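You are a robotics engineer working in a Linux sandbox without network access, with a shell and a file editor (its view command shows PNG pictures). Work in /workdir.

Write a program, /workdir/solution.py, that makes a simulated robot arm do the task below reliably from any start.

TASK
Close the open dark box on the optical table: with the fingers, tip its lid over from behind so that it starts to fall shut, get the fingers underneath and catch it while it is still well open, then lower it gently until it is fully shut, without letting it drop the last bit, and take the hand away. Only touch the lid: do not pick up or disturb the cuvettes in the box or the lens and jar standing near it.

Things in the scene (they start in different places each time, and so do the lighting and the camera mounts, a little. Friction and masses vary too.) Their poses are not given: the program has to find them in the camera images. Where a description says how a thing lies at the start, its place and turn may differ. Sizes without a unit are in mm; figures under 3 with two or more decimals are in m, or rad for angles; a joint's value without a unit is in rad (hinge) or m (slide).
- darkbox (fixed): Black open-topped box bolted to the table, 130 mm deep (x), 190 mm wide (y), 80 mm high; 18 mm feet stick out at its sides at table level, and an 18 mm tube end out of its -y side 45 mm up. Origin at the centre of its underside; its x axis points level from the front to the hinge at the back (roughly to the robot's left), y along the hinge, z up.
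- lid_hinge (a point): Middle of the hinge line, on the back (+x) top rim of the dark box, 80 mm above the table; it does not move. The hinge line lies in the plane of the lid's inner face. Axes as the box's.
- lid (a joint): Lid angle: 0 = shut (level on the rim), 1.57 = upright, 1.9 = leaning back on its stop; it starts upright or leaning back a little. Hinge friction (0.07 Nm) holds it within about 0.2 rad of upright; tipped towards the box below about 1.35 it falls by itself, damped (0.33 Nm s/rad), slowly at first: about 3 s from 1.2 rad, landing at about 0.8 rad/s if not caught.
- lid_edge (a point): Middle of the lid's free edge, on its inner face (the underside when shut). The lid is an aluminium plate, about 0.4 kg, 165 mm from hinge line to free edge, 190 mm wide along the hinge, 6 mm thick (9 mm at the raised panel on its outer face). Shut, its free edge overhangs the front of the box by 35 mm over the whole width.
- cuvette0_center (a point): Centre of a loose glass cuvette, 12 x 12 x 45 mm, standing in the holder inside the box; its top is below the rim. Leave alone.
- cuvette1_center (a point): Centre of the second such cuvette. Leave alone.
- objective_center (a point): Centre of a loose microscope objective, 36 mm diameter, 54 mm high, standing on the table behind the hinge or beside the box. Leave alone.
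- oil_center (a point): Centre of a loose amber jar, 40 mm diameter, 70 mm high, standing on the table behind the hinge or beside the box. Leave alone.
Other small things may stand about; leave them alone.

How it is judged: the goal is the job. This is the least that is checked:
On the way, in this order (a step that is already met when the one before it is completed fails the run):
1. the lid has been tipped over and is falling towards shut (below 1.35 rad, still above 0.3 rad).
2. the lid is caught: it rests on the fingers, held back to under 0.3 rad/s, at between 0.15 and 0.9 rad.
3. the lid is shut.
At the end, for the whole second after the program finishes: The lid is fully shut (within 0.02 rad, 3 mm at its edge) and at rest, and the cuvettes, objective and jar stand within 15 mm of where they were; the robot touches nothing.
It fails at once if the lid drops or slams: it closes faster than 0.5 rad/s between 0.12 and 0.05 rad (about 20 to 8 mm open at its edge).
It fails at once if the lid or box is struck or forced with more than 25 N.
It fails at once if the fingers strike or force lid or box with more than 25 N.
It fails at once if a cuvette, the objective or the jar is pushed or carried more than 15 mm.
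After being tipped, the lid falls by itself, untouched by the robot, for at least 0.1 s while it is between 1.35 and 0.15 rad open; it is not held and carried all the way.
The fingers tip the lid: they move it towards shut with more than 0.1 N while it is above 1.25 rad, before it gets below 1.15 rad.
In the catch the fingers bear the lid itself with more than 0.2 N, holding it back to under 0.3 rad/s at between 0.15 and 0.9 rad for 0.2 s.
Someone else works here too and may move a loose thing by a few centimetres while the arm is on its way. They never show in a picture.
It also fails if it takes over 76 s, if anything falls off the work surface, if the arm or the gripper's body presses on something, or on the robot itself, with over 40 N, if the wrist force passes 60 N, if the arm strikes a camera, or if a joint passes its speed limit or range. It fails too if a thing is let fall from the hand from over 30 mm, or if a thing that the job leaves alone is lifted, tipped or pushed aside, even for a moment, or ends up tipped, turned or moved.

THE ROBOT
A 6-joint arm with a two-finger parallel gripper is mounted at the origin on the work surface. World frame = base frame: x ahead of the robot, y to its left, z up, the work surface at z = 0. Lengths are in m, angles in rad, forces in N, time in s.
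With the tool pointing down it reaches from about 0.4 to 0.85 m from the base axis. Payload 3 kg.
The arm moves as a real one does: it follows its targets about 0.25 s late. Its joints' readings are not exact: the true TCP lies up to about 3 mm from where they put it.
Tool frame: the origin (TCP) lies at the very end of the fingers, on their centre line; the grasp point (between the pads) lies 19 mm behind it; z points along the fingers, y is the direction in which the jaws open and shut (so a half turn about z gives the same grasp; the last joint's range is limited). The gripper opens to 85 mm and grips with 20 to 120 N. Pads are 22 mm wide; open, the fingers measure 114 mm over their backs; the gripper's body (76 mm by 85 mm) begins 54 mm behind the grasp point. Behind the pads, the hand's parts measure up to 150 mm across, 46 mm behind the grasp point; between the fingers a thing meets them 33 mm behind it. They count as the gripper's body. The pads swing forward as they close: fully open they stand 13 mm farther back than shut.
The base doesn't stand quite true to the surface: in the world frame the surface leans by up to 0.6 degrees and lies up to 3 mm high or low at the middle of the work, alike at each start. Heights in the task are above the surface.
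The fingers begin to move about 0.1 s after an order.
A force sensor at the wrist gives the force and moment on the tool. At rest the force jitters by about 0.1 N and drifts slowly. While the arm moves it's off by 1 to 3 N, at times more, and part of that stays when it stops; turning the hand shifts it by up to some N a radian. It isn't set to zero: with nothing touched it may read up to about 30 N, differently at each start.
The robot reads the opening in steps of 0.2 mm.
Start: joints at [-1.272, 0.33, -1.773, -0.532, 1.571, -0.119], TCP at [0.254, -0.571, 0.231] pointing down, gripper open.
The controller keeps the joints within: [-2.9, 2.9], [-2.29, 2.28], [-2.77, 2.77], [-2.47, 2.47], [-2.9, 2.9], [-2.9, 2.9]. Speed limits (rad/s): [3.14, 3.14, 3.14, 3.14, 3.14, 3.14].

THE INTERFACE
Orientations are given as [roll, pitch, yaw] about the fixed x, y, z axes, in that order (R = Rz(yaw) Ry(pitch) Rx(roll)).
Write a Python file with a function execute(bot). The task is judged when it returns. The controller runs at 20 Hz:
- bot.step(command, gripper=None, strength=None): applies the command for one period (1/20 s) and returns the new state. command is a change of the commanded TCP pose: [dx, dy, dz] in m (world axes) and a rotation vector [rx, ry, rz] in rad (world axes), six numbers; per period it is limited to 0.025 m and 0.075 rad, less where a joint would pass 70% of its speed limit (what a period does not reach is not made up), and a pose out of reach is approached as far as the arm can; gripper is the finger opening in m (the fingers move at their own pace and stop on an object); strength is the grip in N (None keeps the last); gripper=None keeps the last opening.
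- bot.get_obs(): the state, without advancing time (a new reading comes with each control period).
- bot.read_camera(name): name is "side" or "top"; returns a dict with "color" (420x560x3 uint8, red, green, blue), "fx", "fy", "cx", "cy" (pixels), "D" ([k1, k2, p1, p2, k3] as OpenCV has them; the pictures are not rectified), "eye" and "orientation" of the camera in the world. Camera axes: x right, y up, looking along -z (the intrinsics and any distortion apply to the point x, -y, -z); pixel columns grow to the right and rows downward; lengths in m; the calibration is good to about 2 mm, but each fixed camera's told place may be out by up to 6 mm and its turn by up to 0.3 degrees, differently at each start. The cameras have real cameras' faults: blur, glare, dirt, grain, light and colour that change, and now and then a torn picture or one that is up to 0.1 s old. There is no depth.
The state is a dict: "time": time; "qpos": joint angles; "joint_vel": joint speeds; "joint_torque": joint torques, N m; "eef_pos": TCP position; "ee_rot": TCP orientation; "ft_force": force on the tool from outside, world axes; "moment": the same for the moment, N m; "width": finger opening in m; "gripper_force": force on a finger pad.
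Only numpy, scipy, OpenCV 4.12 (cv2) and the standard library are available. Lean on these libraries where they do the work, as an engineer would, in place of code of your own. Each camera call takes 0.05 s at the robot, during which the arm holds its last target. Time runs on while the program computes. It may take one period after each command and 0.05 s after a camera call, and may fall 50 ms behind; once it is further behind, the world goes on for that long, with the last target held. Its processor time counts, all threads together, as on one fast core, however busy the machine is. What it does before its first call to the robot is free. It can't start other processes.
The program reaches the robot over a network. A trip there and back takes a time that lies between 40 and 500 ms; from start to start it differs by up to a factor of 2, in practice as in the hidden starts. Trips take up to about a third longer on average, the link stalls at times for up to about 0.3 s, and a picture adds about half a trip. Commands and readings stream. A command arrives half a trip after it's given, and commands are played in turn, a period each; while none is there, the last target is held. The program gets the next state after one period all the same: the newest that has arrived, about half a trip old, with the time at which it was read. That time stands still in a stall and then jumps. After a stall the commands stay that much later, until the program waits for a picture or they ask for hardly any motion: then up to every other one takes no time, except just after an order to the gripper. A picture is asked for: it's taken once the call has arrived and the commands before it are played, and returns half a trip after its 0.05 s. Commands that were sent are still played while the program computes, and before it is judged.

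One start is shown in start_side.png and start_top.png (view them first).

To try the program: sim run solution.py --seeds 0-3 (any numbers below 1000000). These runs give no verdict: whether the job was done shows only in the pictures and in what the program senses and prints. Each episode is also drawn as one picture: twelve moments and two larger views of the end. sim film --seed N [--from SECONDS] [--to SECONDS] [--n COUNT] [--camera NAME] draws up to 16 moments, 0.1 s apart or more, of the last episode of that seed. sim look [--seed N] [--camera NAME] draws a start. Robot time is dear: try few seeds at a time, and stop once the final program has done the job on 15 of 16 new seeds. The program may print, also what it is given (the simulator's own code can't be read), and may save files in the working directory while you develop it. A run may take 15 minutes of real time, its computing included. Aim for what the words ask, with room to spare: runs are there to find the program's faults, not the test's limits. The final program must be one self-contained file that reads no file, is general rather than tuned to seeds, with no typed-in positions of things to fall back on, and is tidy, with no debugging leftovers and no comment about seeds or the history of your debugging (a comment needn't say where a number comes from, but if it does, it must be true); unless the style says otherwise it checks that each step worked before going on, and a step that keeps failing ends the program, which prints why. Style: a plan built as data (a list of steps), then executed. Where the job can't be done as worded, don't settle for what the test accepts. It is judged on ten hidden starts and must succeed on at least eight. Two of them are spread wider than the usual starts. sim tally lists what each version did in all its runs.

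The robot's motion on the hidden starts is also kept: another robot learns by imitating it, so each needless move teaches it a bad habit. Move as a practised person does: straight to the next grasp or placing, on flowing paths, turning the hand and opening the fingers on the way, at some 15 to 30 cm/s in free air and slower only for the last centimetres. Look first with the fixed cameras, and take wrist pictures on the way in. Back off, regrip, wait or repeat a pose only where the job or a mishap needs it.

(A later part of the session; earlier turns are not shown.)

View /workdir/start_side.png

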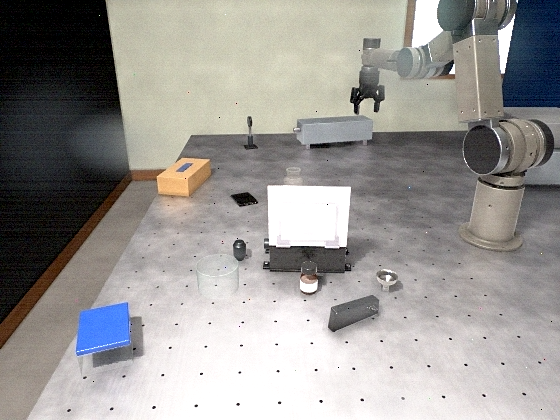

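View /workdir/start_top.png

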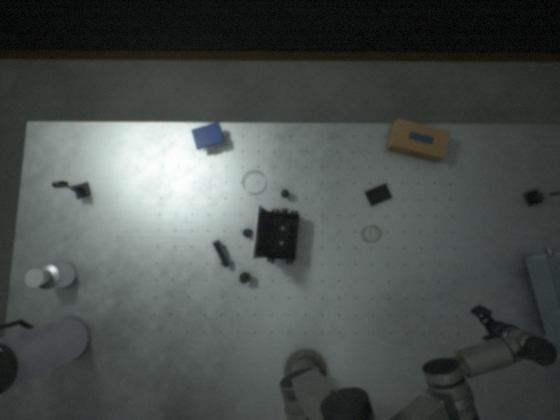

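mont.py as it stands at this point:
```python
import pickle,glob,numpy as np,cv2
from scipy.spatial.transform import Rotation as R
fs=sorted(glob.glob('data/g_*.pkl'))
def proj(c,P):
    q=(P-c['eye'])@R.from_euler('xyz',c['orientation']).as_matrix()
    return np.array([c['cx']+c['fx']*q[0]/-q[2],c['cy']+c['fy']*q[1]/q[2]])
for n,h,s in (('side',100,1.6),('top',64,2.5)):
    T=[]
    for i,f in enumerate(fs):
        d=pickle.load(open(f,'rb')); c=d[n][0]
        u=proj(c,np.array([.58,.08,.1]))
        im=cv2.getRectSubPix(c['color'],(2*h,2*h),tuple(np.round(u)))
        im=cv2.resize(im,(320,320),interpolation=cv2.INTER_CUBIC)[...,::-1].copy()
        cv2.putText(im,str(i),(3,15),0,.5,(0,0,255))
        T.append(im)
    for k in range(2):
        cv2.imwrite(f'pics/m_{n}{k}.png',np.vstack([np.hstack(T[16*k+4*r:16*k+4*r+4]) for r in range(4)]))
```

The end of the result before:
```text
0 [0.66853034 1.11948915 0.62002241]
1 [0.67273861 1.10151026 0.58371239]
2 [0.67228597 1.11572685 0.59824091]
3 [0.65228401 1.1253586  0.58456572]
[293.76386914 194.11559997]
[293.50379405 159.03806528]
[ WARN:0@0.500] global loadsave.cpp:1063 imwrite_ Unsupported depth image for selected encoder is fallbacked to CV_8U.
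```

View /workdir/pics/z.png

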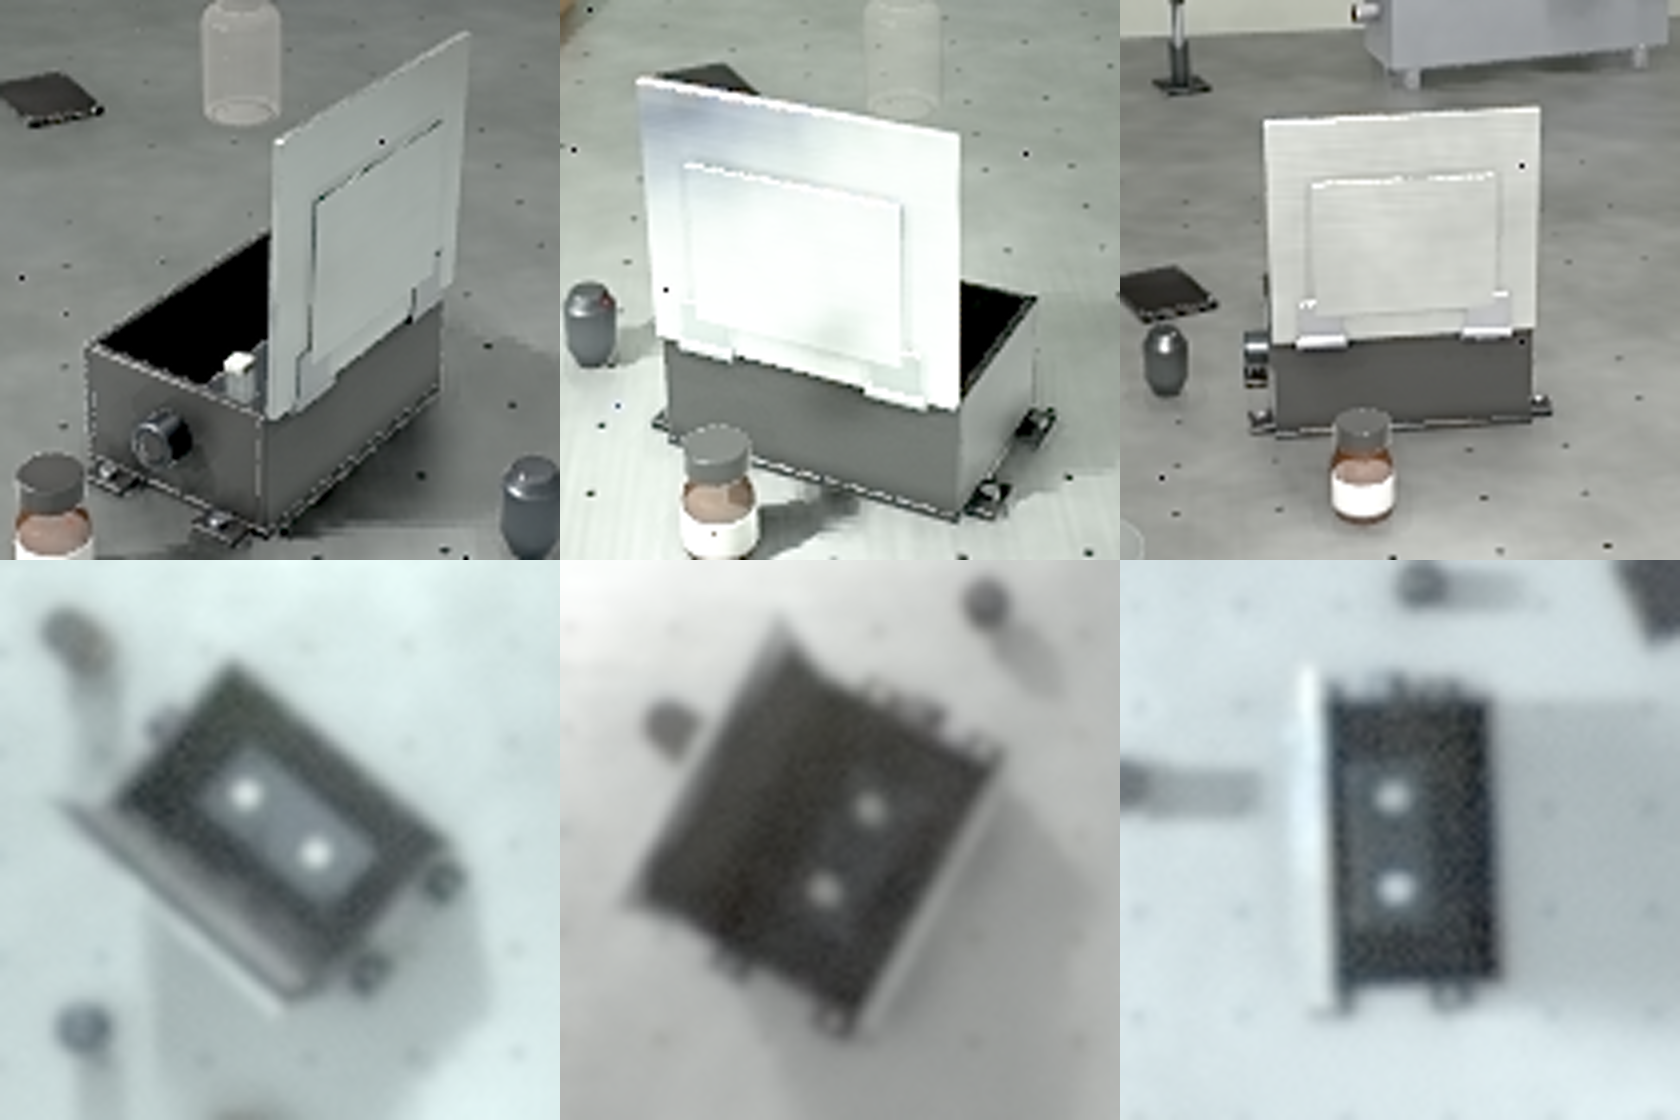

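```bash
cd /workdir; cat > vis.py <<'E'
from dataclasses import dataclass, replace

import cv2
import numpy as np
from scipy.ndimage import map_coordinates, maximum_filter
from scipy.optimize import least_squares
from scipy.spatial.transform import Rotation

cv2.setNumThreads(1)

# Box and lid, in the box frame: x from the front to the hinge, y along the hinge, z up.
HALF_DEPTH, HALF_WIDTH, RIM = 0.065, 0.095, 0.080
LID_LENGTH, LID_THICKNESS = 0.165, 0.006

CAMERA_PLACE_SIGMA = 0.005
EDGE_SIGMA = 0.35  # pixels


class StepFailed(Exception):
    """A step did not have the effect it should have had."""


# ---------------------------------------------------------------- seeing

def vec(*parts):
    """Stack coordinates, which may be arrays of alternatives, along a last axis."""
    return np.stack(np.broadcast_arrays(*parts), axis=-1)


def to_world(box, local):
    """Box-frame points (..., 3) in the world; box is (x, y, yaw)."""
    x, y, yaw = box
    c, s = np.cos(yaw), np.sin(yaw)
    u, v, w = np.moveaxis(np.asarray(local), -1, 0)
    return vec(x + c * u - s * v, y + s * u + c * v, w)


def lid_point(angle, along, y=0.0, out=0.0):
    """Box-frame point `along` the lid from the hinge and `out` from its inner face."""
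    c, s = np.cos(angle), np.sin(angle)
    return vec(HALF_DEPTH - along * c + out * s, y, RIM + along * s + out * c)


class View:
    """Pictures of a still scene from one camera, merged, with that camera's geometry."""

    def __init__(self, shots):
        shot = shots[0]
        self.eye = np.asarray(shot["eye"], float)
        self.axes = Rotation.from_euler("xyz", shot["orientation"]).as_matrix() * [1, -1, -1]
        self.focal = np.array([shot["fx"], shot["fy"]])
        self.centre = np.array([shot["cx"], shot["cy"]])
        matrix = np.array([[shot["fx"], 0, shot["cx"]], [0, shot["fy"], shot["cy"]], [0, 0, 1]])
        greys = [cv2.cvtColor(s["color"].astype(np.float32), cv2.COLOR_RGB2GRAY) for s in shots]
        grey = np.median([g / g.mean() for g in greys], axis=0) * greys[0].mean()
        if np.any(shot["D"]):
            grey = cv2.undistort(grey, matrix, np.asarray(shot["D"], float))
        self.grey = grey.astype(np.float32)
        self.log = np.log(cv2.medianBlur(self.grey, 3) + 10)
        smooth = cv2.GaussianBlur(self.log, (0, 0), 1.3)
        slope = vec(*np.gradient(smooth)[::-1])
        self.edges = slope / np.sqrt((slope ** 2).sum(-1, keepdims=True) + 0.03 ** 2)

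    def project(self, points, shift=0.0):
        q = (points - self.eye - shift) @ self.axes
        return self.centre + self.focal * q[..., :2] / q[..., 2:]


@dataclass
class Edge:
    """A model edge in a picture; its normal points to the side expected to be brighter."""
    start: np.ndarray
    end: np.ndarray
    normal: np.ndarray
    doubt: np.ndarray  # pixels by which shading may move the edge that is seen
    spans: tuple  # stretches, as shares of its length, clear of feet and hinge blocks


def unit_normal(start, end, towards):
    d = end - start
    n = vec(d[..., 1], -d[..., 0]) / np.linalg.norm(d, axis=-1, keepdims=True)
    return n * np.sign((n * (towards - start)).sum(-1, keepdims=True))


QUARTERS = ((0.06, 0.28), (0.28, 0.5), (0.5, 0.72), (0.72, 0.94))


def lid_outline(view, box, angle, shift=0.0):
    """Outline of the lid's bright back: side, free edge, side, hinge edge."""
    corners = [(0, -HALF_WIDTH), (LID_LENGTH, -HALF_WIDTH), (LID_LENGTH, HALF_WIDTH), (0, HALF_WIDTH)]
    inner, outer = ([view.project(to_world(box, lid_point(angle, a, y, out)), shift) for a, y in corners]
                    for out in (0.0, LID_THICKNESS))
    middle = sum(outer) / 4
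    edges = []
    for i, spans in enumerate([QUARTERS] * 3 + [((0.3, 0.5), (0.5, 0.7))]):
        j = (i + 1) % 4
        normal = unit_normal(outer[i], outer[j], middle)
        flank_seen = ((inner[i] - outer[i]) * normal).sum(-1, keepdims=True) < 0
        edges.append(Edge(np.where(flank_seen, inner[i], outer[i]),
                          np.where(flank_seen, inner[j], outer[j]), normal, 0.0, spans))
    return edges


def box_outline(view, box, angle, shift=0.0):
    """Outline of the dark inside of box and lid from above: side, front, side, back."""
    def pixel(local):
        return view.project(to_world(box, local), shift)

    corners = [(HALF_DEPTH, -HALF_WIDTH), (-HALF_DEPTH, -HALF_WIDTH),
               (-HALF_DEPTH, HALF_WIDTH), (HALF_DEPTH, HALF_WIDTH)]
    rim, base = ([pixel(vec(x, y, z)) for x, y in corners] for z in (RIM, 0.0))
    middle = sum(rim) / 4
    edges = []
    for i, spans in enumerate([((0.0, 0.06), (0.94, 1.0)), QUARTERS, ((0.35, 0.65),)]):
        normal = -unit_normal(rim[i], rim[i + 1], middle)
        wall = np.maximum(((base[i] - rim[i]) * normal).sum(-1, keepdims=True), 0)
        if i == 0:
            spans = ((0.28, 0.36), (0.64, 0.72))
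        edges.append(Edge(rim[i] + normal * wall / 2, rim[i + 1] + normal * wall / 2, normal,
                          wall[..., 0] / 2 + (0.0 if i == 1 else 0.7), spans))
    tips = [pixel(lid_point(angle, LID_LENGTH, y)) for y in (HALF_WIDTH, -HALF_WIDTH)]
    normal = -unit_normal(rim[3], rim[0], middle)
    lean = ((tips[0] + tips[1] - rim[3] - rim[0]) * normal).sum(-1, keepdims=True)
    edges.append(Edge(np.where(lean > 0, tips[0], rim[3]), np.where(lean > 0, tips[1], rim[0]),
                      normal, 0.2, QUARTERS))
    return edges


def support(view, edges, signed=True):
    """How well a picture shows these edges, from about 0 (not at all) to 1."""
    shares = np.linspace(0.08, 0.92, 10)[:, None]
    limit = np.array(view.grey.shape[::-1]) - 1
    scores = []
    for e in edges:
        at = e.start[..., None, :] + shares * (e.end - e.start)[..., None, :]
        at = np.clip(np.rint(at).astype(int), 0, limit)
        score = (view.edges[at[..., 1], at[..., 0]] * e.normal[..., None, :]).sum(-1)
        scores.append((score if signed else abs(score)).mean(-1))
    return sum(scores) / len(scores)


def trace(view, edges, reach, signed=True):
    """Find the edges to a fraction of a pixel: a list of (edge index, pixel, weight)."""
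    offsets = np.arange(-reach - 1, reach + 1.01, 0.25)
    found = []
    for index, e in enumerate(edges):
        for span in e.spans:
            line = e.start + np.linspace(*span, 12)[:, None] * (e.end - e.start)
            at = line[:, None] + offsets[:, None] * e.normal
            profile = map_coordinates(view.grey, [at[..., 1], at[..., 0]], order=1, mode="nearest").mean(0)
            rise = profile[8:] - profile[:-8]
            rise = rise if signed else abs(rise)
            peak = rise.argmax()
            if 0 < peak < len(rise) - 1 and rise[peak] > 0.04 * profile.mean():
                near = abs(np.arange(len(rise)) - peak) <= 6
                crest = np.maximum(rise - 0.7 * rise[peak], 0) * near
                offset = np.average(offsets[4:-4], weights=crest)
                found.append((index, line.mean(0) + offset * e.normal, 1 / np.hypot(EDGE_SIGMA, e.doubt)))
    return found


def misfit(edges, found, bloom):
    """Weighted distances of traced points from their edges; bright areas spread by `bloom`."""
    return [w * ((pixel - edges[i].start) @ edges[i].normal + bloom) for i, pixel, w in found]


def dark_rectangles(top, count=3):
    """The likeliest box poses, from the top picture resampled onto the plane of the rim."""
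    cell = 0.006
    xs, ys = np.arange(0.15, 1.05, cell), np.arange(-0.55, 0.6, cell)
    at = top.project(vec(xs[:, None], ys, RIM)).astype(np.float32)
    plan = cv2.remap(top.log, at, None, cv2.INTER_LINEAR, borderMode=cv2.BORDER_REPLICATE)
    gx, gy = np.mgrid[-25:26, -25:26] * cell
    yaws = np.radians(np.arange(6, 175, 8))
    contrast = []
    for yaw in yaws:
        u, v = gx * np.cos(yaw) + gy * np.sin(yaw), gy * np.cos(yaw) - gx * np.sin(yaw)
        beyond = np.maximum(abs(u) - HALF_DEPTH, abs(v) - HALF_WIDTH)
        inside, ring = beyond < 0, (beyond > 0) & (beyond < 0.025)
        contrast.append(cv2.filter2D(plan, -1, ring / ring.sum() - inside / inside.sum()))
    best, which = np.max(contrast, axis=0), np.argmax(contrast, axis=0)
    peaks = np.argwhere(best == maximum_filter(best, 21))
    peaks = peaks[np.argsort(-best[tuple(peaks.T)])[:count]]
    return [(xs[i], ys[j], yaws[which[i, j]]) for i, j in peaks]


def search_near(side, top, box, angle, spread, counts):
    """Best (score, box, lid angle) on a grid of forward, sideways, yaw and lid changes."""
    grid = np.meshgrid(*[np.linspace(-s, s, n) for s, n in zip(spread, counts)])
    du, dv, turn, tilt = (g.ravel() for g in grid)
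    x, y, _ = to_world(box, vec(du, dv, 0.0)).T
    boxes, angles = np.array([x, y, box[2] + turn]), angle + tilt
    score = (support(side, lid_outline(side, boxes, angles))
             + support(top, box_outline(top, boxes, angles))) / 2
    k = score.argmax()
    return score[k], boxes[:, k], angles[k]


@dataclass
class Scene:
    box: np.ndarray  # x, y, yaw
    angle: float
    side_shift: np.ndarray  # correction to the side camera's told place
    side_bloom: float


def find_box(side, top):
    """Fit box pose and lid angle to both views, allowing for each camera's placement error."""
    guesses = [search_near(side, top, box, 1.68, (0.032, 0.012, 0.16, 0.18), (9, 5, 5, 5))
               for box in dark_rectangles(top)]
    _, box, angle = max(guesses, key=lambda guess: guess[0])
    _, box, angle = search_near(side, top, box, angle, (0.012, 0.006, 0.09, 0.12), (7, 5, 7, 7))

    def outlines(p):
        return lid_outline(side, p[:3], p[3], p[4:7]), box_outline(top, p[:3], p[3], p[7:10])

    def residuals(p, on_lid, on_box):
        lid, dark = outlines(p)
        return np.r_[misfit(lid, on_lid, p[10]), misfit(dark, on_box, p[11])]

    p = np.r_[box, angle, np.zeros(8)]
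    prior = np.r_[[CAMERA_PLACE_SIGMA] * 6, 0.4, 0.3]
    for reach in (5, 3, 2.5):
        lid, dark = outlines(p)
        found = trace(side, lid, reach), trace(top, dark, reach + 1)
        p = least_squares(lambda q: np.r_[np.arcsinh(residuals(q, *found)), q[4:] / prior], p,
                          x_scale=np.r_[0.005, 0.005, 0.03, 0.03, prior], max_nfev=6).x
    lid, dark = outlines(p)
    DBG.update(p=p, lid=lid, dark=dark, found=found, r=residuals(p, *found), s=(support(side, lid), support(top, dark)))
    return Scene(p[:3], p[3], p[4:7], p[10])
DBG={}
E
cat > tv.py <<'E'
import pickle,glob,time,sys,numpy as np,cv2
import vis
from vis import *
np.set_printoptions(precision=2,suppress=True,linewidth=200)
fs=sorted(glob.glob('data/g_*.pkl'))
T=[];P=[]
for i,f in enumerate(fs):
    d=pickle.load(open(f,'rb')); t=time.process_time()
    s,tp=View(d['side'][:1]),View(d['top'][:1])
    sc=find_box(s,tp); t=time.process_time()-t; D=dict(DBG); p=D['p']; P.append(p)
    o=[find_box(View(d['side'][k:k+1]),View(d['top'][k:k+1])) for k in (1,2)]
    dev=np.max([abs(np.r_[q.box,q.angle]-p[:4]) for q in o],0)*1000
    print(i,'%.2fs'%t,'%.3f %.3f %4.0f %.2f'%(p[0],p[1],np.degrees(p[2]),p[3]),np.round(p[4:10]*1000,1),p[10:],'r %.2f n %d'%(np.median(abs(D['r'])),len(D['r'])),np.array(D['s']),dev.round(0))
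    row=[]
    for v,E,F,h in ((s,D['lid'],D['found'][0],65),(tp,D['dark'],D['found'][1],42)):
        c=np.round(np.mean([e.start for e in E],0)); k=240/(2*h+1)
        im=cv2.getRectSubPix(v.grey,(2*h+1,2*h+1),tuple(c)); im=cv2.resize((im/im.max())**.7*255,(240,240),interpolation=cv2.INTER_LINEAR).astype(np.uint8)
        im=cv2.cvtColor(im,cv2.COLOR_GRAY2BGR); m=lambda u:tuple((((u-c+h+.5)*k-.5)*16).astype(int))
        for e in E: cv2.line(im,m(e.start),m(e.end),(0,200,0),1,cv2.LINE_AA,4)
        for _,u,w in F: cv2.circle(im,m(u),24,(0,0,255),-1,cv2.LINE_AA,4)
        cv2.putText(im,str(i),(3,15),0,.5,(0,0,255)); row.append(im)
    T.append(np.hstack(row))
P=np.array(P);print(P[:,4:10].mean(0)*1000,P[:,4:10].std(0)*1000,P[:,10:].mean(0))
for k in range(len(T)//16): cv2.imwrite(f'pics/fit{k}.png',np.vstack([np.hstack(T[16*k+4*r:16*k+4*r+4]) for r in range(4)]))
E
OMP_NUM_THREADS=1 python3 tv.py
```

View /workdir/pics/fit0.png

View /workdir/pics/fit1.png

```text
0 0.29s 0.631 0.019   71 1.57 [ 0.1 -1.7  5.9 -0.1  1.7  1.1] [-0.26  0.26] r 0.21 n 25 [0.97 0.95] [0. 0. 3. 2.]
1 0.31s 0.612 -0.027   80 1.61 [ 2.3 -1.4  5.1 -2.3  1.4  0.9] [-0.29  0.26] r 0.23 n 25 [0.97 0.94] [1. 0. 1. 1.]
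2 0.27s 0.581 0.226  139 1.60 [-2.6  2.5 -0.2  2.6 -2.5  2.2] [-0.38  0.52] r 0.18 n 25 [0.95 0.85] [0. 0. 0. 0.]
3 0.42s 0.482 -0.128  106 1.61 [ 2.3 -0.5  1.3 -2.3  0.5  3.5] [-0.04  1.03] r 0.21 n 24 [0.98 0.94] [1. 0. 2. 1.]
4 0.31s 0.572 0.019   48 1.70 [-1.8 -0.7  2.8  1.8  0.7  2.6] [-0.13  0.46] r 0.37 n 25 [0.96 0.94] [3. 4. 3. 4.]
5 0.23s 0.663 -0.021   79 1.55 [-1.5 -1.1  1.8  1.6  1.3  1.2] [0.01 0.23] r 0.17 n 23 [0.7  0.89] [0. 0. 1. 0.]
6 0.33s 0.490 -0.048   97 1.60 [ 4.3 -1.   2.5 -4.3  1.   0.1] [-0.22  0.1 ] r 0.40 n 25 [0.98 0.95] [0. 0. 1. 1.]
7 0.26s 0.617 -0.076   66 1.64 [-4.  -1.3  6.4  4.   1.3  2.1] [-0.34  0.38] r 0.18 n 25 [0.98 0.94] [0. 0. 3. 1.]
8 0.56s 0.691 -0.004  107 1.67 [ 1.  -2.6  9.7 -1.   2.6  1.2] [-0.38  0.32] r 0.26 n 25 [0.98 0.92] [0. 0. 2. 1.]
9 0.60s 0.488 0.094   75 1.65 [ 3.4 -0.7 -2.3 -3.4  0.7  1.3] [-0.11  0.26] r 0.41 n 25 [0.98 0.96] [1. 0. 5. 2.]
10 0.61s 0.553 0.033   87 1.69 [ 0.5 -2.7  4.4 -0.5  2.7  2. ] [-0.13  0.41] r 0.23 n 25 [0.95 0.97] [1. 0. 2. 0.]
11 0.60s 0.532 -0.004   64 1.64 [-3.2 -0.4  0.4  3.2  0.4  0.7] [0.02 0.15] r 0.23 n 25 [0.96 0.93] [0. 0. 1. 0.]
12 0.62s 0.625 0.222   62 1.58 [-1.5  1.5 -1.   1.5 -1.5  2.2] [-0.15  0.44] r 0.22 n 25 [0.94 0.94] [0. 0. 3. 1.]
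13 0.55s 0.694 -0.014   75 1.63 [ 2.4  1.   0.1 -2.4 -1.   0.7] [-0.2   0.22] r 0.21 n 25 [0.98 0.92] [0. 0. 3. 1.]
14 0.37s 0.578 0.193   94 1.70 [ 1.6 -0.5  1.1 -1.6  0.5  2.2] [-0.25  0.42] r 0.29 n 25 [0.96 0.93] [0. 0. 1. 0.]
15 0.29s 0.596 -0.058  111 1.61 [-3.1  0.8  1.8  3.1 -0.8  2.3] [-0.25  0.53] r 0.24 n 25 [0.98 0.93] [0. 0. 0. 1.]
16 0.27s 0.557 -0.031   65 1.59 [-3.7  0.5  0.4  3.7 -0.5  1.2] [-0.12  0.21] r 0.12 n 25 [0.98 0.95] [0. 0. 1. 0.]
17 0.37s 0.619 -0.063   82 1.64 [ 0.4 -2.9  5.3 -0.4  2.9  1.5] [-0.05  0.4 ] r 0.29 n 25 [0.96 0.95] [0. 0. 1. 1.]
18 0.39s 0.613 -0.126  103 1.58 [ 0.5 -0.5  1.4 -0.5  0.5 -0. ] [0.03 0.02] r 0.11 n 21 [0.98 0.77] [1. 0. 3. 5.]
19 0.42s 0.624 0.100   83 1.69 [-0.3  0.2 -1.5  0.3 -0.2  2.1] [-0.19  0.41] r 0.36 n 25 [0.94 0.96] [1. 0. 4. 2.]
20 0.38s 0.548 -0.067   51 1.59 [ 4.4 -0.4  4.6 -4.4  0.4  0.9] [-0.43  0.29] r 0.29 n 25 [0.97 0.94] [0. 0. 1. 1.]
21 0.32s 0.549 -0.118   92 1.57 [-1.  -3.1  6.2  1.   3.1 -0.3] [0.22 0.03] r 0.08 n 21 [0.98 0.83] [2. 0. 1. 0.]
22 0.26s 0.602 0.102  102 1.66 [ 0.7 -0.2  2.3 -0.7  0.2  1.2] [-0.3   0.26] r 0.25 n 25 [0.98 0.95] [0. 0. 1. 1.]
23 0.40s 0.449 -0.077  104 1.68 [ 5.8 -0.3  1.3 -5.8  0.3  0.8] [-0.4   0.18] r 0.34 n 25 [0.97 0.88] [0. 0. 3. 2.]
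24 0.30s 0.565 -0.025   67 1.57 [-2.2  2.3 -1.7  2.2 -2.3  1.1] [-0.39  0.23] r 0.23 n 25 [0.98 0.95] [1. 0. 3. 2.]
25 0.37s 0.563 -0.117   87 1.63 [-0.2 -1.3  1.9  0.2  1.8  1.9] [0.07 0.62] r 0.25 n 25 [0.98 0.93] [0. 0. 0. 1.]
26 0.41s 0.639 0.017  128 1.70 [-4.1 -0.6  4.   4.1  0.6  2.2] [-0.23  0.41] r 0.24 n 25 [0.93 0.94] [1. 2. 1. 3.]
27 0.28s 0.461 -0.094   91 1.64 [ 5.1 -2.4  4.4 -5.1  2.4  2.2] [-0.03  0.73] r 0.29 n 25 [0.98 0.96] [0. 0. 1. 2.]
28 0.28s 0.500 0.144   56 1.55 [-1.2  0.7  1.6  1.2 -0.7  2. ] [-0.27  0.47] r 0.18 n 24 [0.94 0.93] [1. 1. 6. 6.]
29 0.36s 0.520 -0.054   87 1.69 [ 1.3 -2.5  6.2 -1.3  2.5  1.6] [-0.29  0.37] r 0.33 n 25 [0.97 0.97] [0. 0. 1. 3.]
30 0.30s 0.442 0.082  105 1.69 [-4.   1.8 -0.4  4.  -1.8  2.1] [-0.15  0.46] r 0.28 n 25 [0.97 0.92] [0. 0. 1. 1.]
31 0.27s 0.628 -0.096   98 1.67 [ 4.4  0.5 -1.8 -4.4 -0.5  0.6] [-0.15  0.26] r 0.31 n 25 [0.8  0.96] [1. 1. 2. 2.]
[ 0.19 -0.53  2.32 -0.18  0.55  1.48] [2.82 1.46 2.85 2.82 1.47 0.83] [-0.18  0.35]
```

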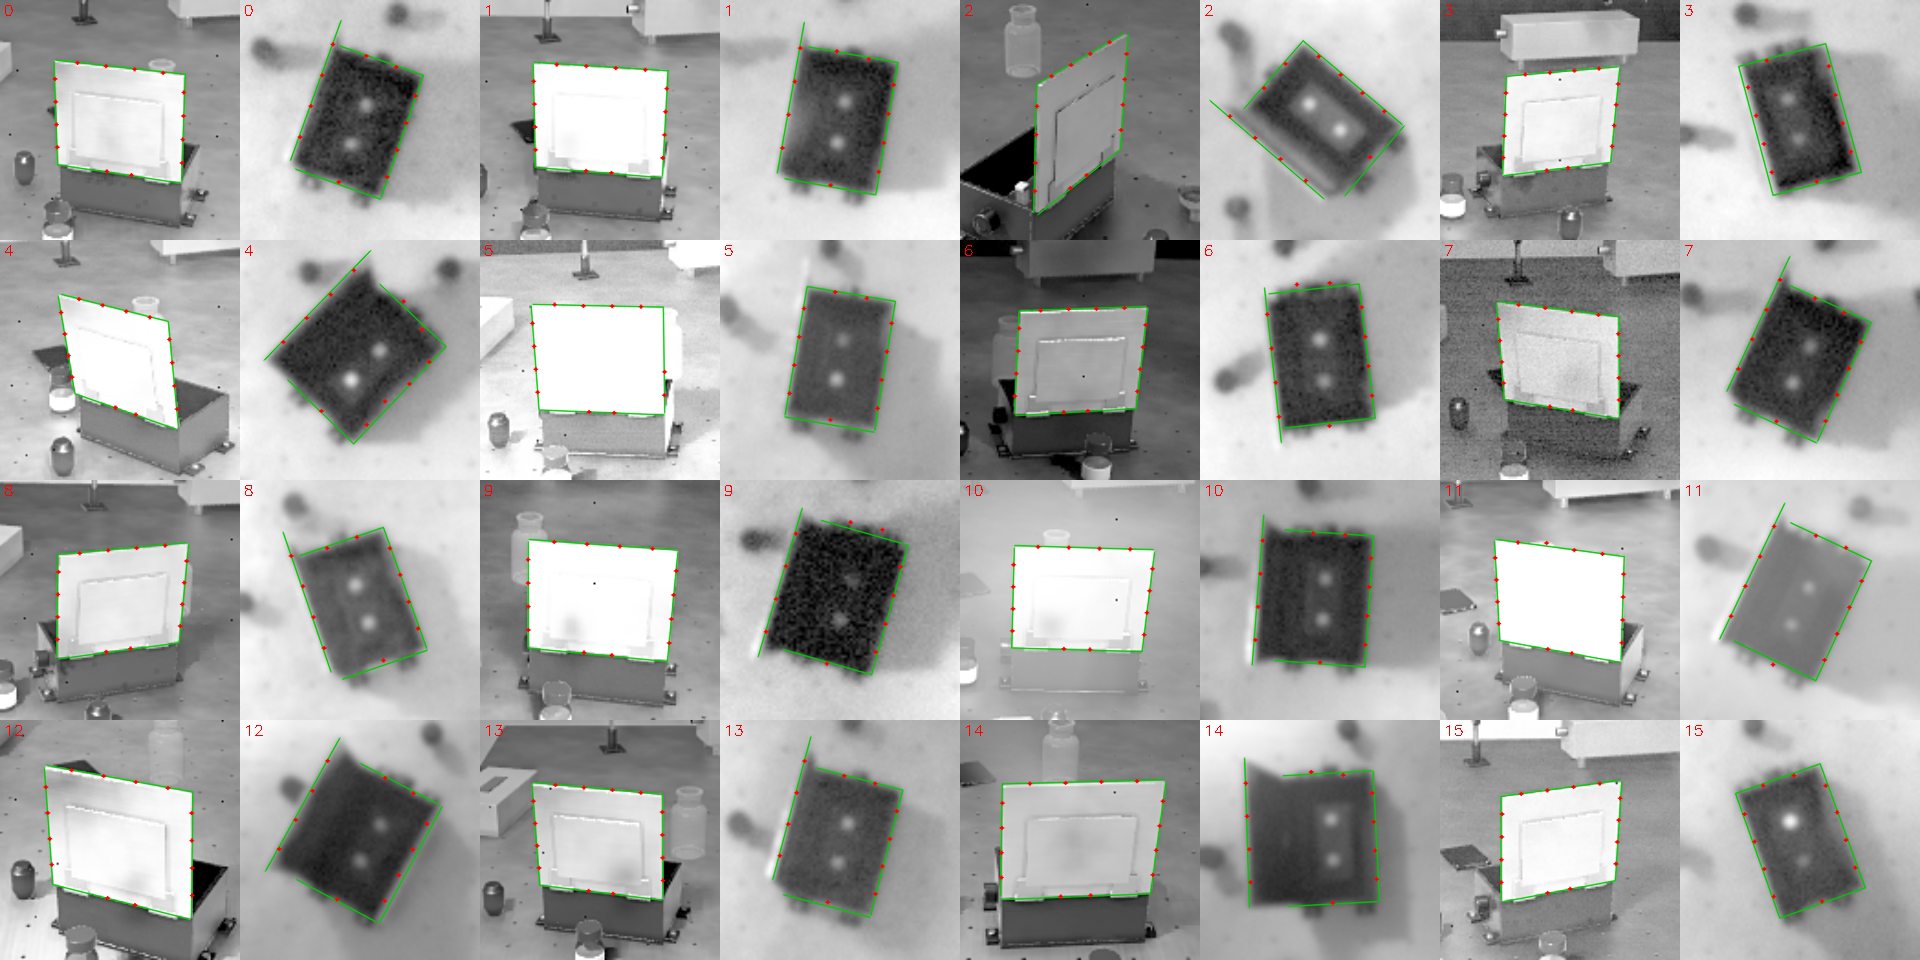

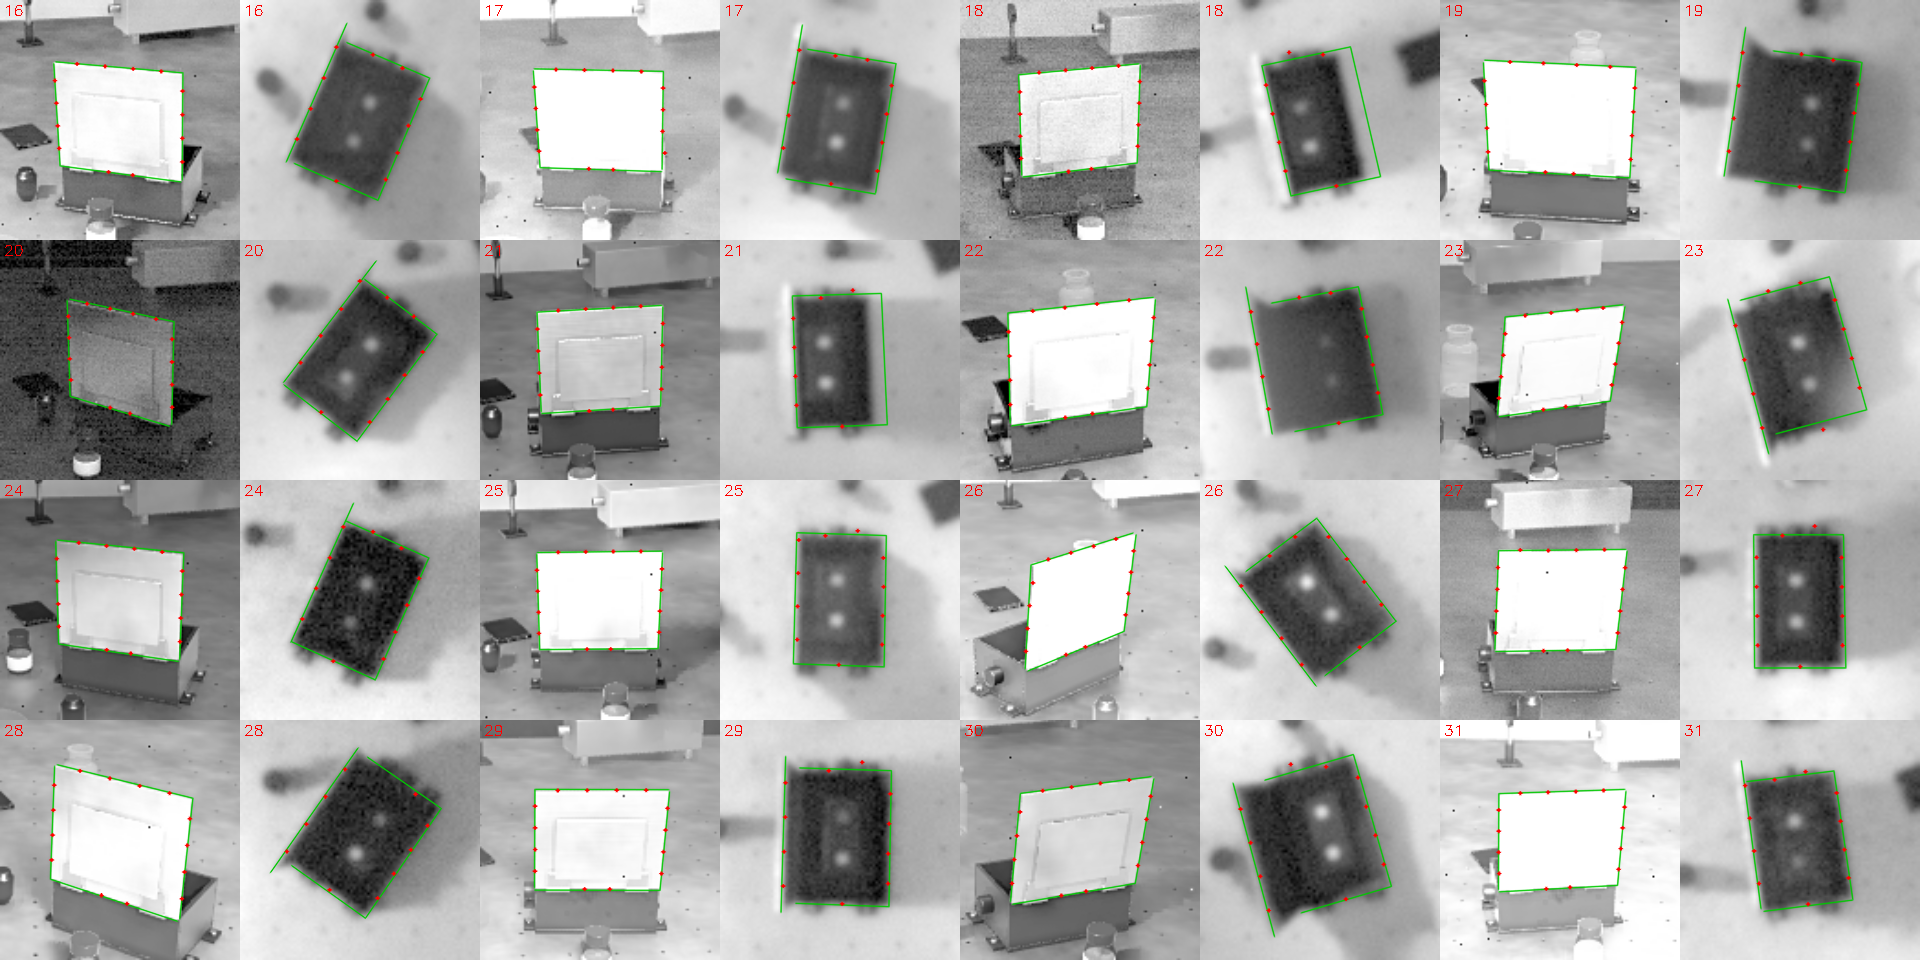

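```bash
cd /workdir; python3 - <<'E'
s=open('vis.py').read()
a=s.index("    normal = -unit_normal(rim[3], rim[0], middle)"); b=s.index("    return edges\n\n\ndef support")
s=s[:a]+"    edges.append(Edge(*tips, -unit_normal(*tips, middle), 0.2, QUARTERS))\n"+s[b:]
open('vis.py','w').write(s)
E
OMP_NUM_THREADS=1 python3 tv.py; cat > front.py <<'E'
import pickle,glob,numpy as np,cv2
from vis import *
fs=sorted(glob.glob('data/g_*.pkl'));T=[]
for i,f in enumerate(fs):
    d=pickle.load(open(f,'rb'))
    s,tp=View(d['side'][:1]),View(d['top'][:1]); sc=find_box(s,tp)
    u,v=np.meshgrid(np.arange(240)*.0015-.4,np.arange(240)*.0015-.18)
    at=tp.project(to_world(sc.box,vec(u,v,.06))).astype(np.float32)
    im=cv2.remap(tp.grey,at,None,cv2.INTER_CUBIC); im=np.log(im+5); im=np.clip(128+300*(im-np.median(im)),0,255).astype(np.uint8)
    r=np.array([.55,-.28])-sc.box[:2]; c,sn=np.cos(sc.box[2]),np.sin(sc.box[2])
    cv2.putText(im,'%d  %.3f %.3f'%(i,c*r[0]+sn*r[1],-sn*r[0]+c*r[1]),(3,15),0,.5,255); T.append(im)
cv2.imwrite('pics/front.png',np.vstack([np.hstack(T[8*r:8*r+8]) for r in range(4)]))
E
python3 front.py
```

View /workdir/pics/front.png

```text
0 0.39s 0.631 0.019   71 1.57 [ 0.1 -1.6  5.9 -0.1  1.6  1. ] [-0.26  0.25] r 0.20 n 25 [0.97 0.95] [0. 0. 3. 2.]
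1 0.39s 0.612 -0.027   80 1.61 [ 2.3 -1.4  5.1 -2.3  1.4  0.9] [-0.28  0.26] r 0.22 n 25 [0.97 0.94] [1. 0. 1. 1.]
2 0.34s 0.581 0.226  139 1.60 [-2.6  2.5 -0.2  2.6 -2.5  2.1] [-0.38  0.51] r 0.18 n 25 [0.95 0.85] [0. 0. 0. 0.]
3 0.40s 0.481 -0.124  106 1.59 [ 1.6  0.2  0.5 -1.6 -0.2  1.3] [-0.17  0.31] r 0.35 n 24 [0.98 0.93] [1. 1. 1. 2.]
4 0.40s 0.572 0.020   48 1.70 [-1.8 -0.7  2.8  1.8  0.7  2.5] [-0.14  0.45] r 0.35 n 25 [0.96 0.94] [3. 4. 3. 4.]
5 0.35s 0.663 -0.021   80 1.55 [-1.7 -1.   1.8  1.7  1.   1. ] [0.   0.18] r 0.24 n 23 [0.7  0.88] [0. 0. 1. 0.]
6 0.28s 0.490 -0.048   97 1.60 [ 4.4 -1.   2.5 -4.4  1.   0.1] [-0.22  0.1 ] r 0.40 n 25 [0.98 0.95] [1. 0. 2. 1.]
7 0.25s 0.617 -0.076   66 1.64 [-4.  -1.2  6.4  4.   1.2  2. ] [-0.34  0.37] r 0.17 n 25 [0.98 0.94] [0. 0. 3. 1.]
8 0.24s 0.691 -0.004  107 1.67 [ 0.9 -2.6  9.6 -0.9  2.6  1.2] [-0.38  0.31] r 0.25 n 25 [0.98 0.92] [0. 0. 2. 1.]
9 0.26s 0.488 0.094   76 1.65 [ 3.4 -0.6 -2.3 -3.4  0.6  1.2] [-0.11  0.26] r 0.40 n 25 [0.98 0.96] [1. 0. 5. 1.]
10 0.39s 0.553 0.033   87 1.69 [ 0.4 -2.7  4.3 -0.4  2.7  2. ] [-0.12  0.41] r 0.23 n 25 [0.95 0.97] [1. 0. 2. 0.]
11 0.34s 0.532 -0.004   64 1.64 [-3.2 -0.3  0.4  3.2  0.3  0.6] [0.02 0.14] r 0.23 n 25 [0.96 0.93] [0. 0. 1. 0.]
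12 0.26s 0.626 0.222   62 1.58 [-1.4  1.6 -1.1  1.4 -1.6  2.2] [-0.17  0.43] r 0.29 n 25 [0.93 0.96] [0. 0. 3. 2.]
13 0.25s 0.694 -0.014   75 1.63 [ 2.4  1.   0.1 -2.4 -1.   0.6] [-0.2   0.21] r 0.21 n 25 [0.98 0.92] [0. 0. 3. 1.]
14 0.27s 0.578 0.193   94 1.70 [ 1.5 -0.4  1.  -1.5  0.4  2.1] [-0.24  0.4 ] r 0.27 n 25 [0.96 0.93] [0. 0. 1. 0.]
15 0.25s 0.596 -0.056  111 1.60 [-3.3  1.   1.7  3.3 -1.   1.7] [-0.31  0.31] r 0.29 n 25 [0.98 0.92] [0. 0. 1. 3.]
16 0.26s 0.557 -0.031   65 1.59 [-3.7  0.6  0.4  3.7 -0.6  1.1] [-0.12  0.2 ] r 0.13 n 25 [0.98 0.95] [0. 0. 1. 0.]
17 0.23s 0.619 -0.063   82 1.65 [ 0.4 -2.9  5.3 -0.4  2.9  1.5] [-0.05  0.4 ] r 0.30 n 25 [0.96 0.95] [0. 0. 1. 1.]
18 0.25s 0.611 -0.109  103 1.56 [-2.   2.4 -2.9  2.  -2.4  1.4] [-0.36  0.27] r 0.26 n 25 [0.98 0.88] [0. 0. 1. 0.]
19 0.25s 0.624 0.100   83 1.69 [-0.4  0.3 -1.6  0.4 -0.3  2. ] [-0.19  0.4 ] r 0.35 n 25 [0.94 0.95] [1. 0. 4. 2.]
20 0.25s 0.548 -0.067   51 1.59 [ 4.4 -0.4  4.6 -4.4  0.4  0.9] [-0.43  0.29] r 0.29 n 25 [0.97 0.94] [0. 0. 1. 2.]
21 0.23s 0.549 -0.101   92 1.55 [-1.9 -0.3  1.9  1.9  0.3  0.5] [-0.17  0.15] r 0.23 n 25 [0.98 0.9 ] [0. 0. 2. 0.]
22 0.22s 0.602 0.103  102 1.66 [ 0.7 -0.2  2.3 -0.7  0.2  1.1] [-0.29  0.25] r 0.24 n 25 [0.98 0.95] [0. 0. 1. 1.]
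23 0.24s 0.450 -0.077  104 1.68 [ 5.8 -0.3  1.2 -5.8  0.3  0.8] [-0.39  0.18] r 0.38 n 25 [0.97 0.88] [0. 0. 3. 2.]
24 0.26s 0.565 -0.025   67 1.57 [-2.2  2.3 -1.7  2.2 -2.3  1.1] [-0.39  0.23] r 0.24 n 25 [0.98 0.95] [1. 0. 3. 2.]
25 0.31s 0.564 -0.115   87 1.61 [-0.2 -1.7  2.1  0.2  1.7  0.8] [-0.02  0.27] r 0.40 n 25 [0.98 0.92] [0. 0. 1. 1.]
26 0.39s 0.639 0.017  128 1.70 [-4.1 -0.6  4.   4.1  0.6  2.2] [-0.23  0.41] r 0.25 n 25 [0.93 0.94] [1. 2. 1. 3.]
27 0.24s 0.461 -0.091   91 1.61 [ 5.2 -2.5  4.2 -5.2  2.5  0.7] [-0.16  0.25] r 0.19 n 25 [0.98 0.96] [0. 0. 1. 2.]
28 0.24s 0.500 0.144   56 1.55 [-1.2  0.7  1.6  1.2 -0.7  2. ] [-0.27  0.46] r 0.17 n 24 [0.94 0.93] [1. 1. 5. 6.]
29 0.23s 0.520 -0.054   87 1.69 [ 1.3 -2.5  6.2 -1.3  2.5  1.5] [-0.29  0.36] r 0.34 n 25 [0.97 0.97] [0. 0. 1. 3.]
30 0.25s 0.442 0.082  105 1.69 [-4.1  1.7 -0.6  4.1 -1.7  2. ] [-0.13  0.44] r 0.27 n 25 [0.97 0.92] [0. 0. 1. 1.]
31 0.23s 0.628 -0.096   98 1.67 [ 4.4  0.5 -1.8 -4.4 -0.5  0.6] [-0.15  0.26] r 0.31 n 25 [0.8  0.96] [1. 1. 2. 2.]
[ 0.04 -0.32  2.   -0.04  0.32  1.35] [2.86 1.49 2.9  2.86 1.49 0.61] [-0.22  0.3 ]
```

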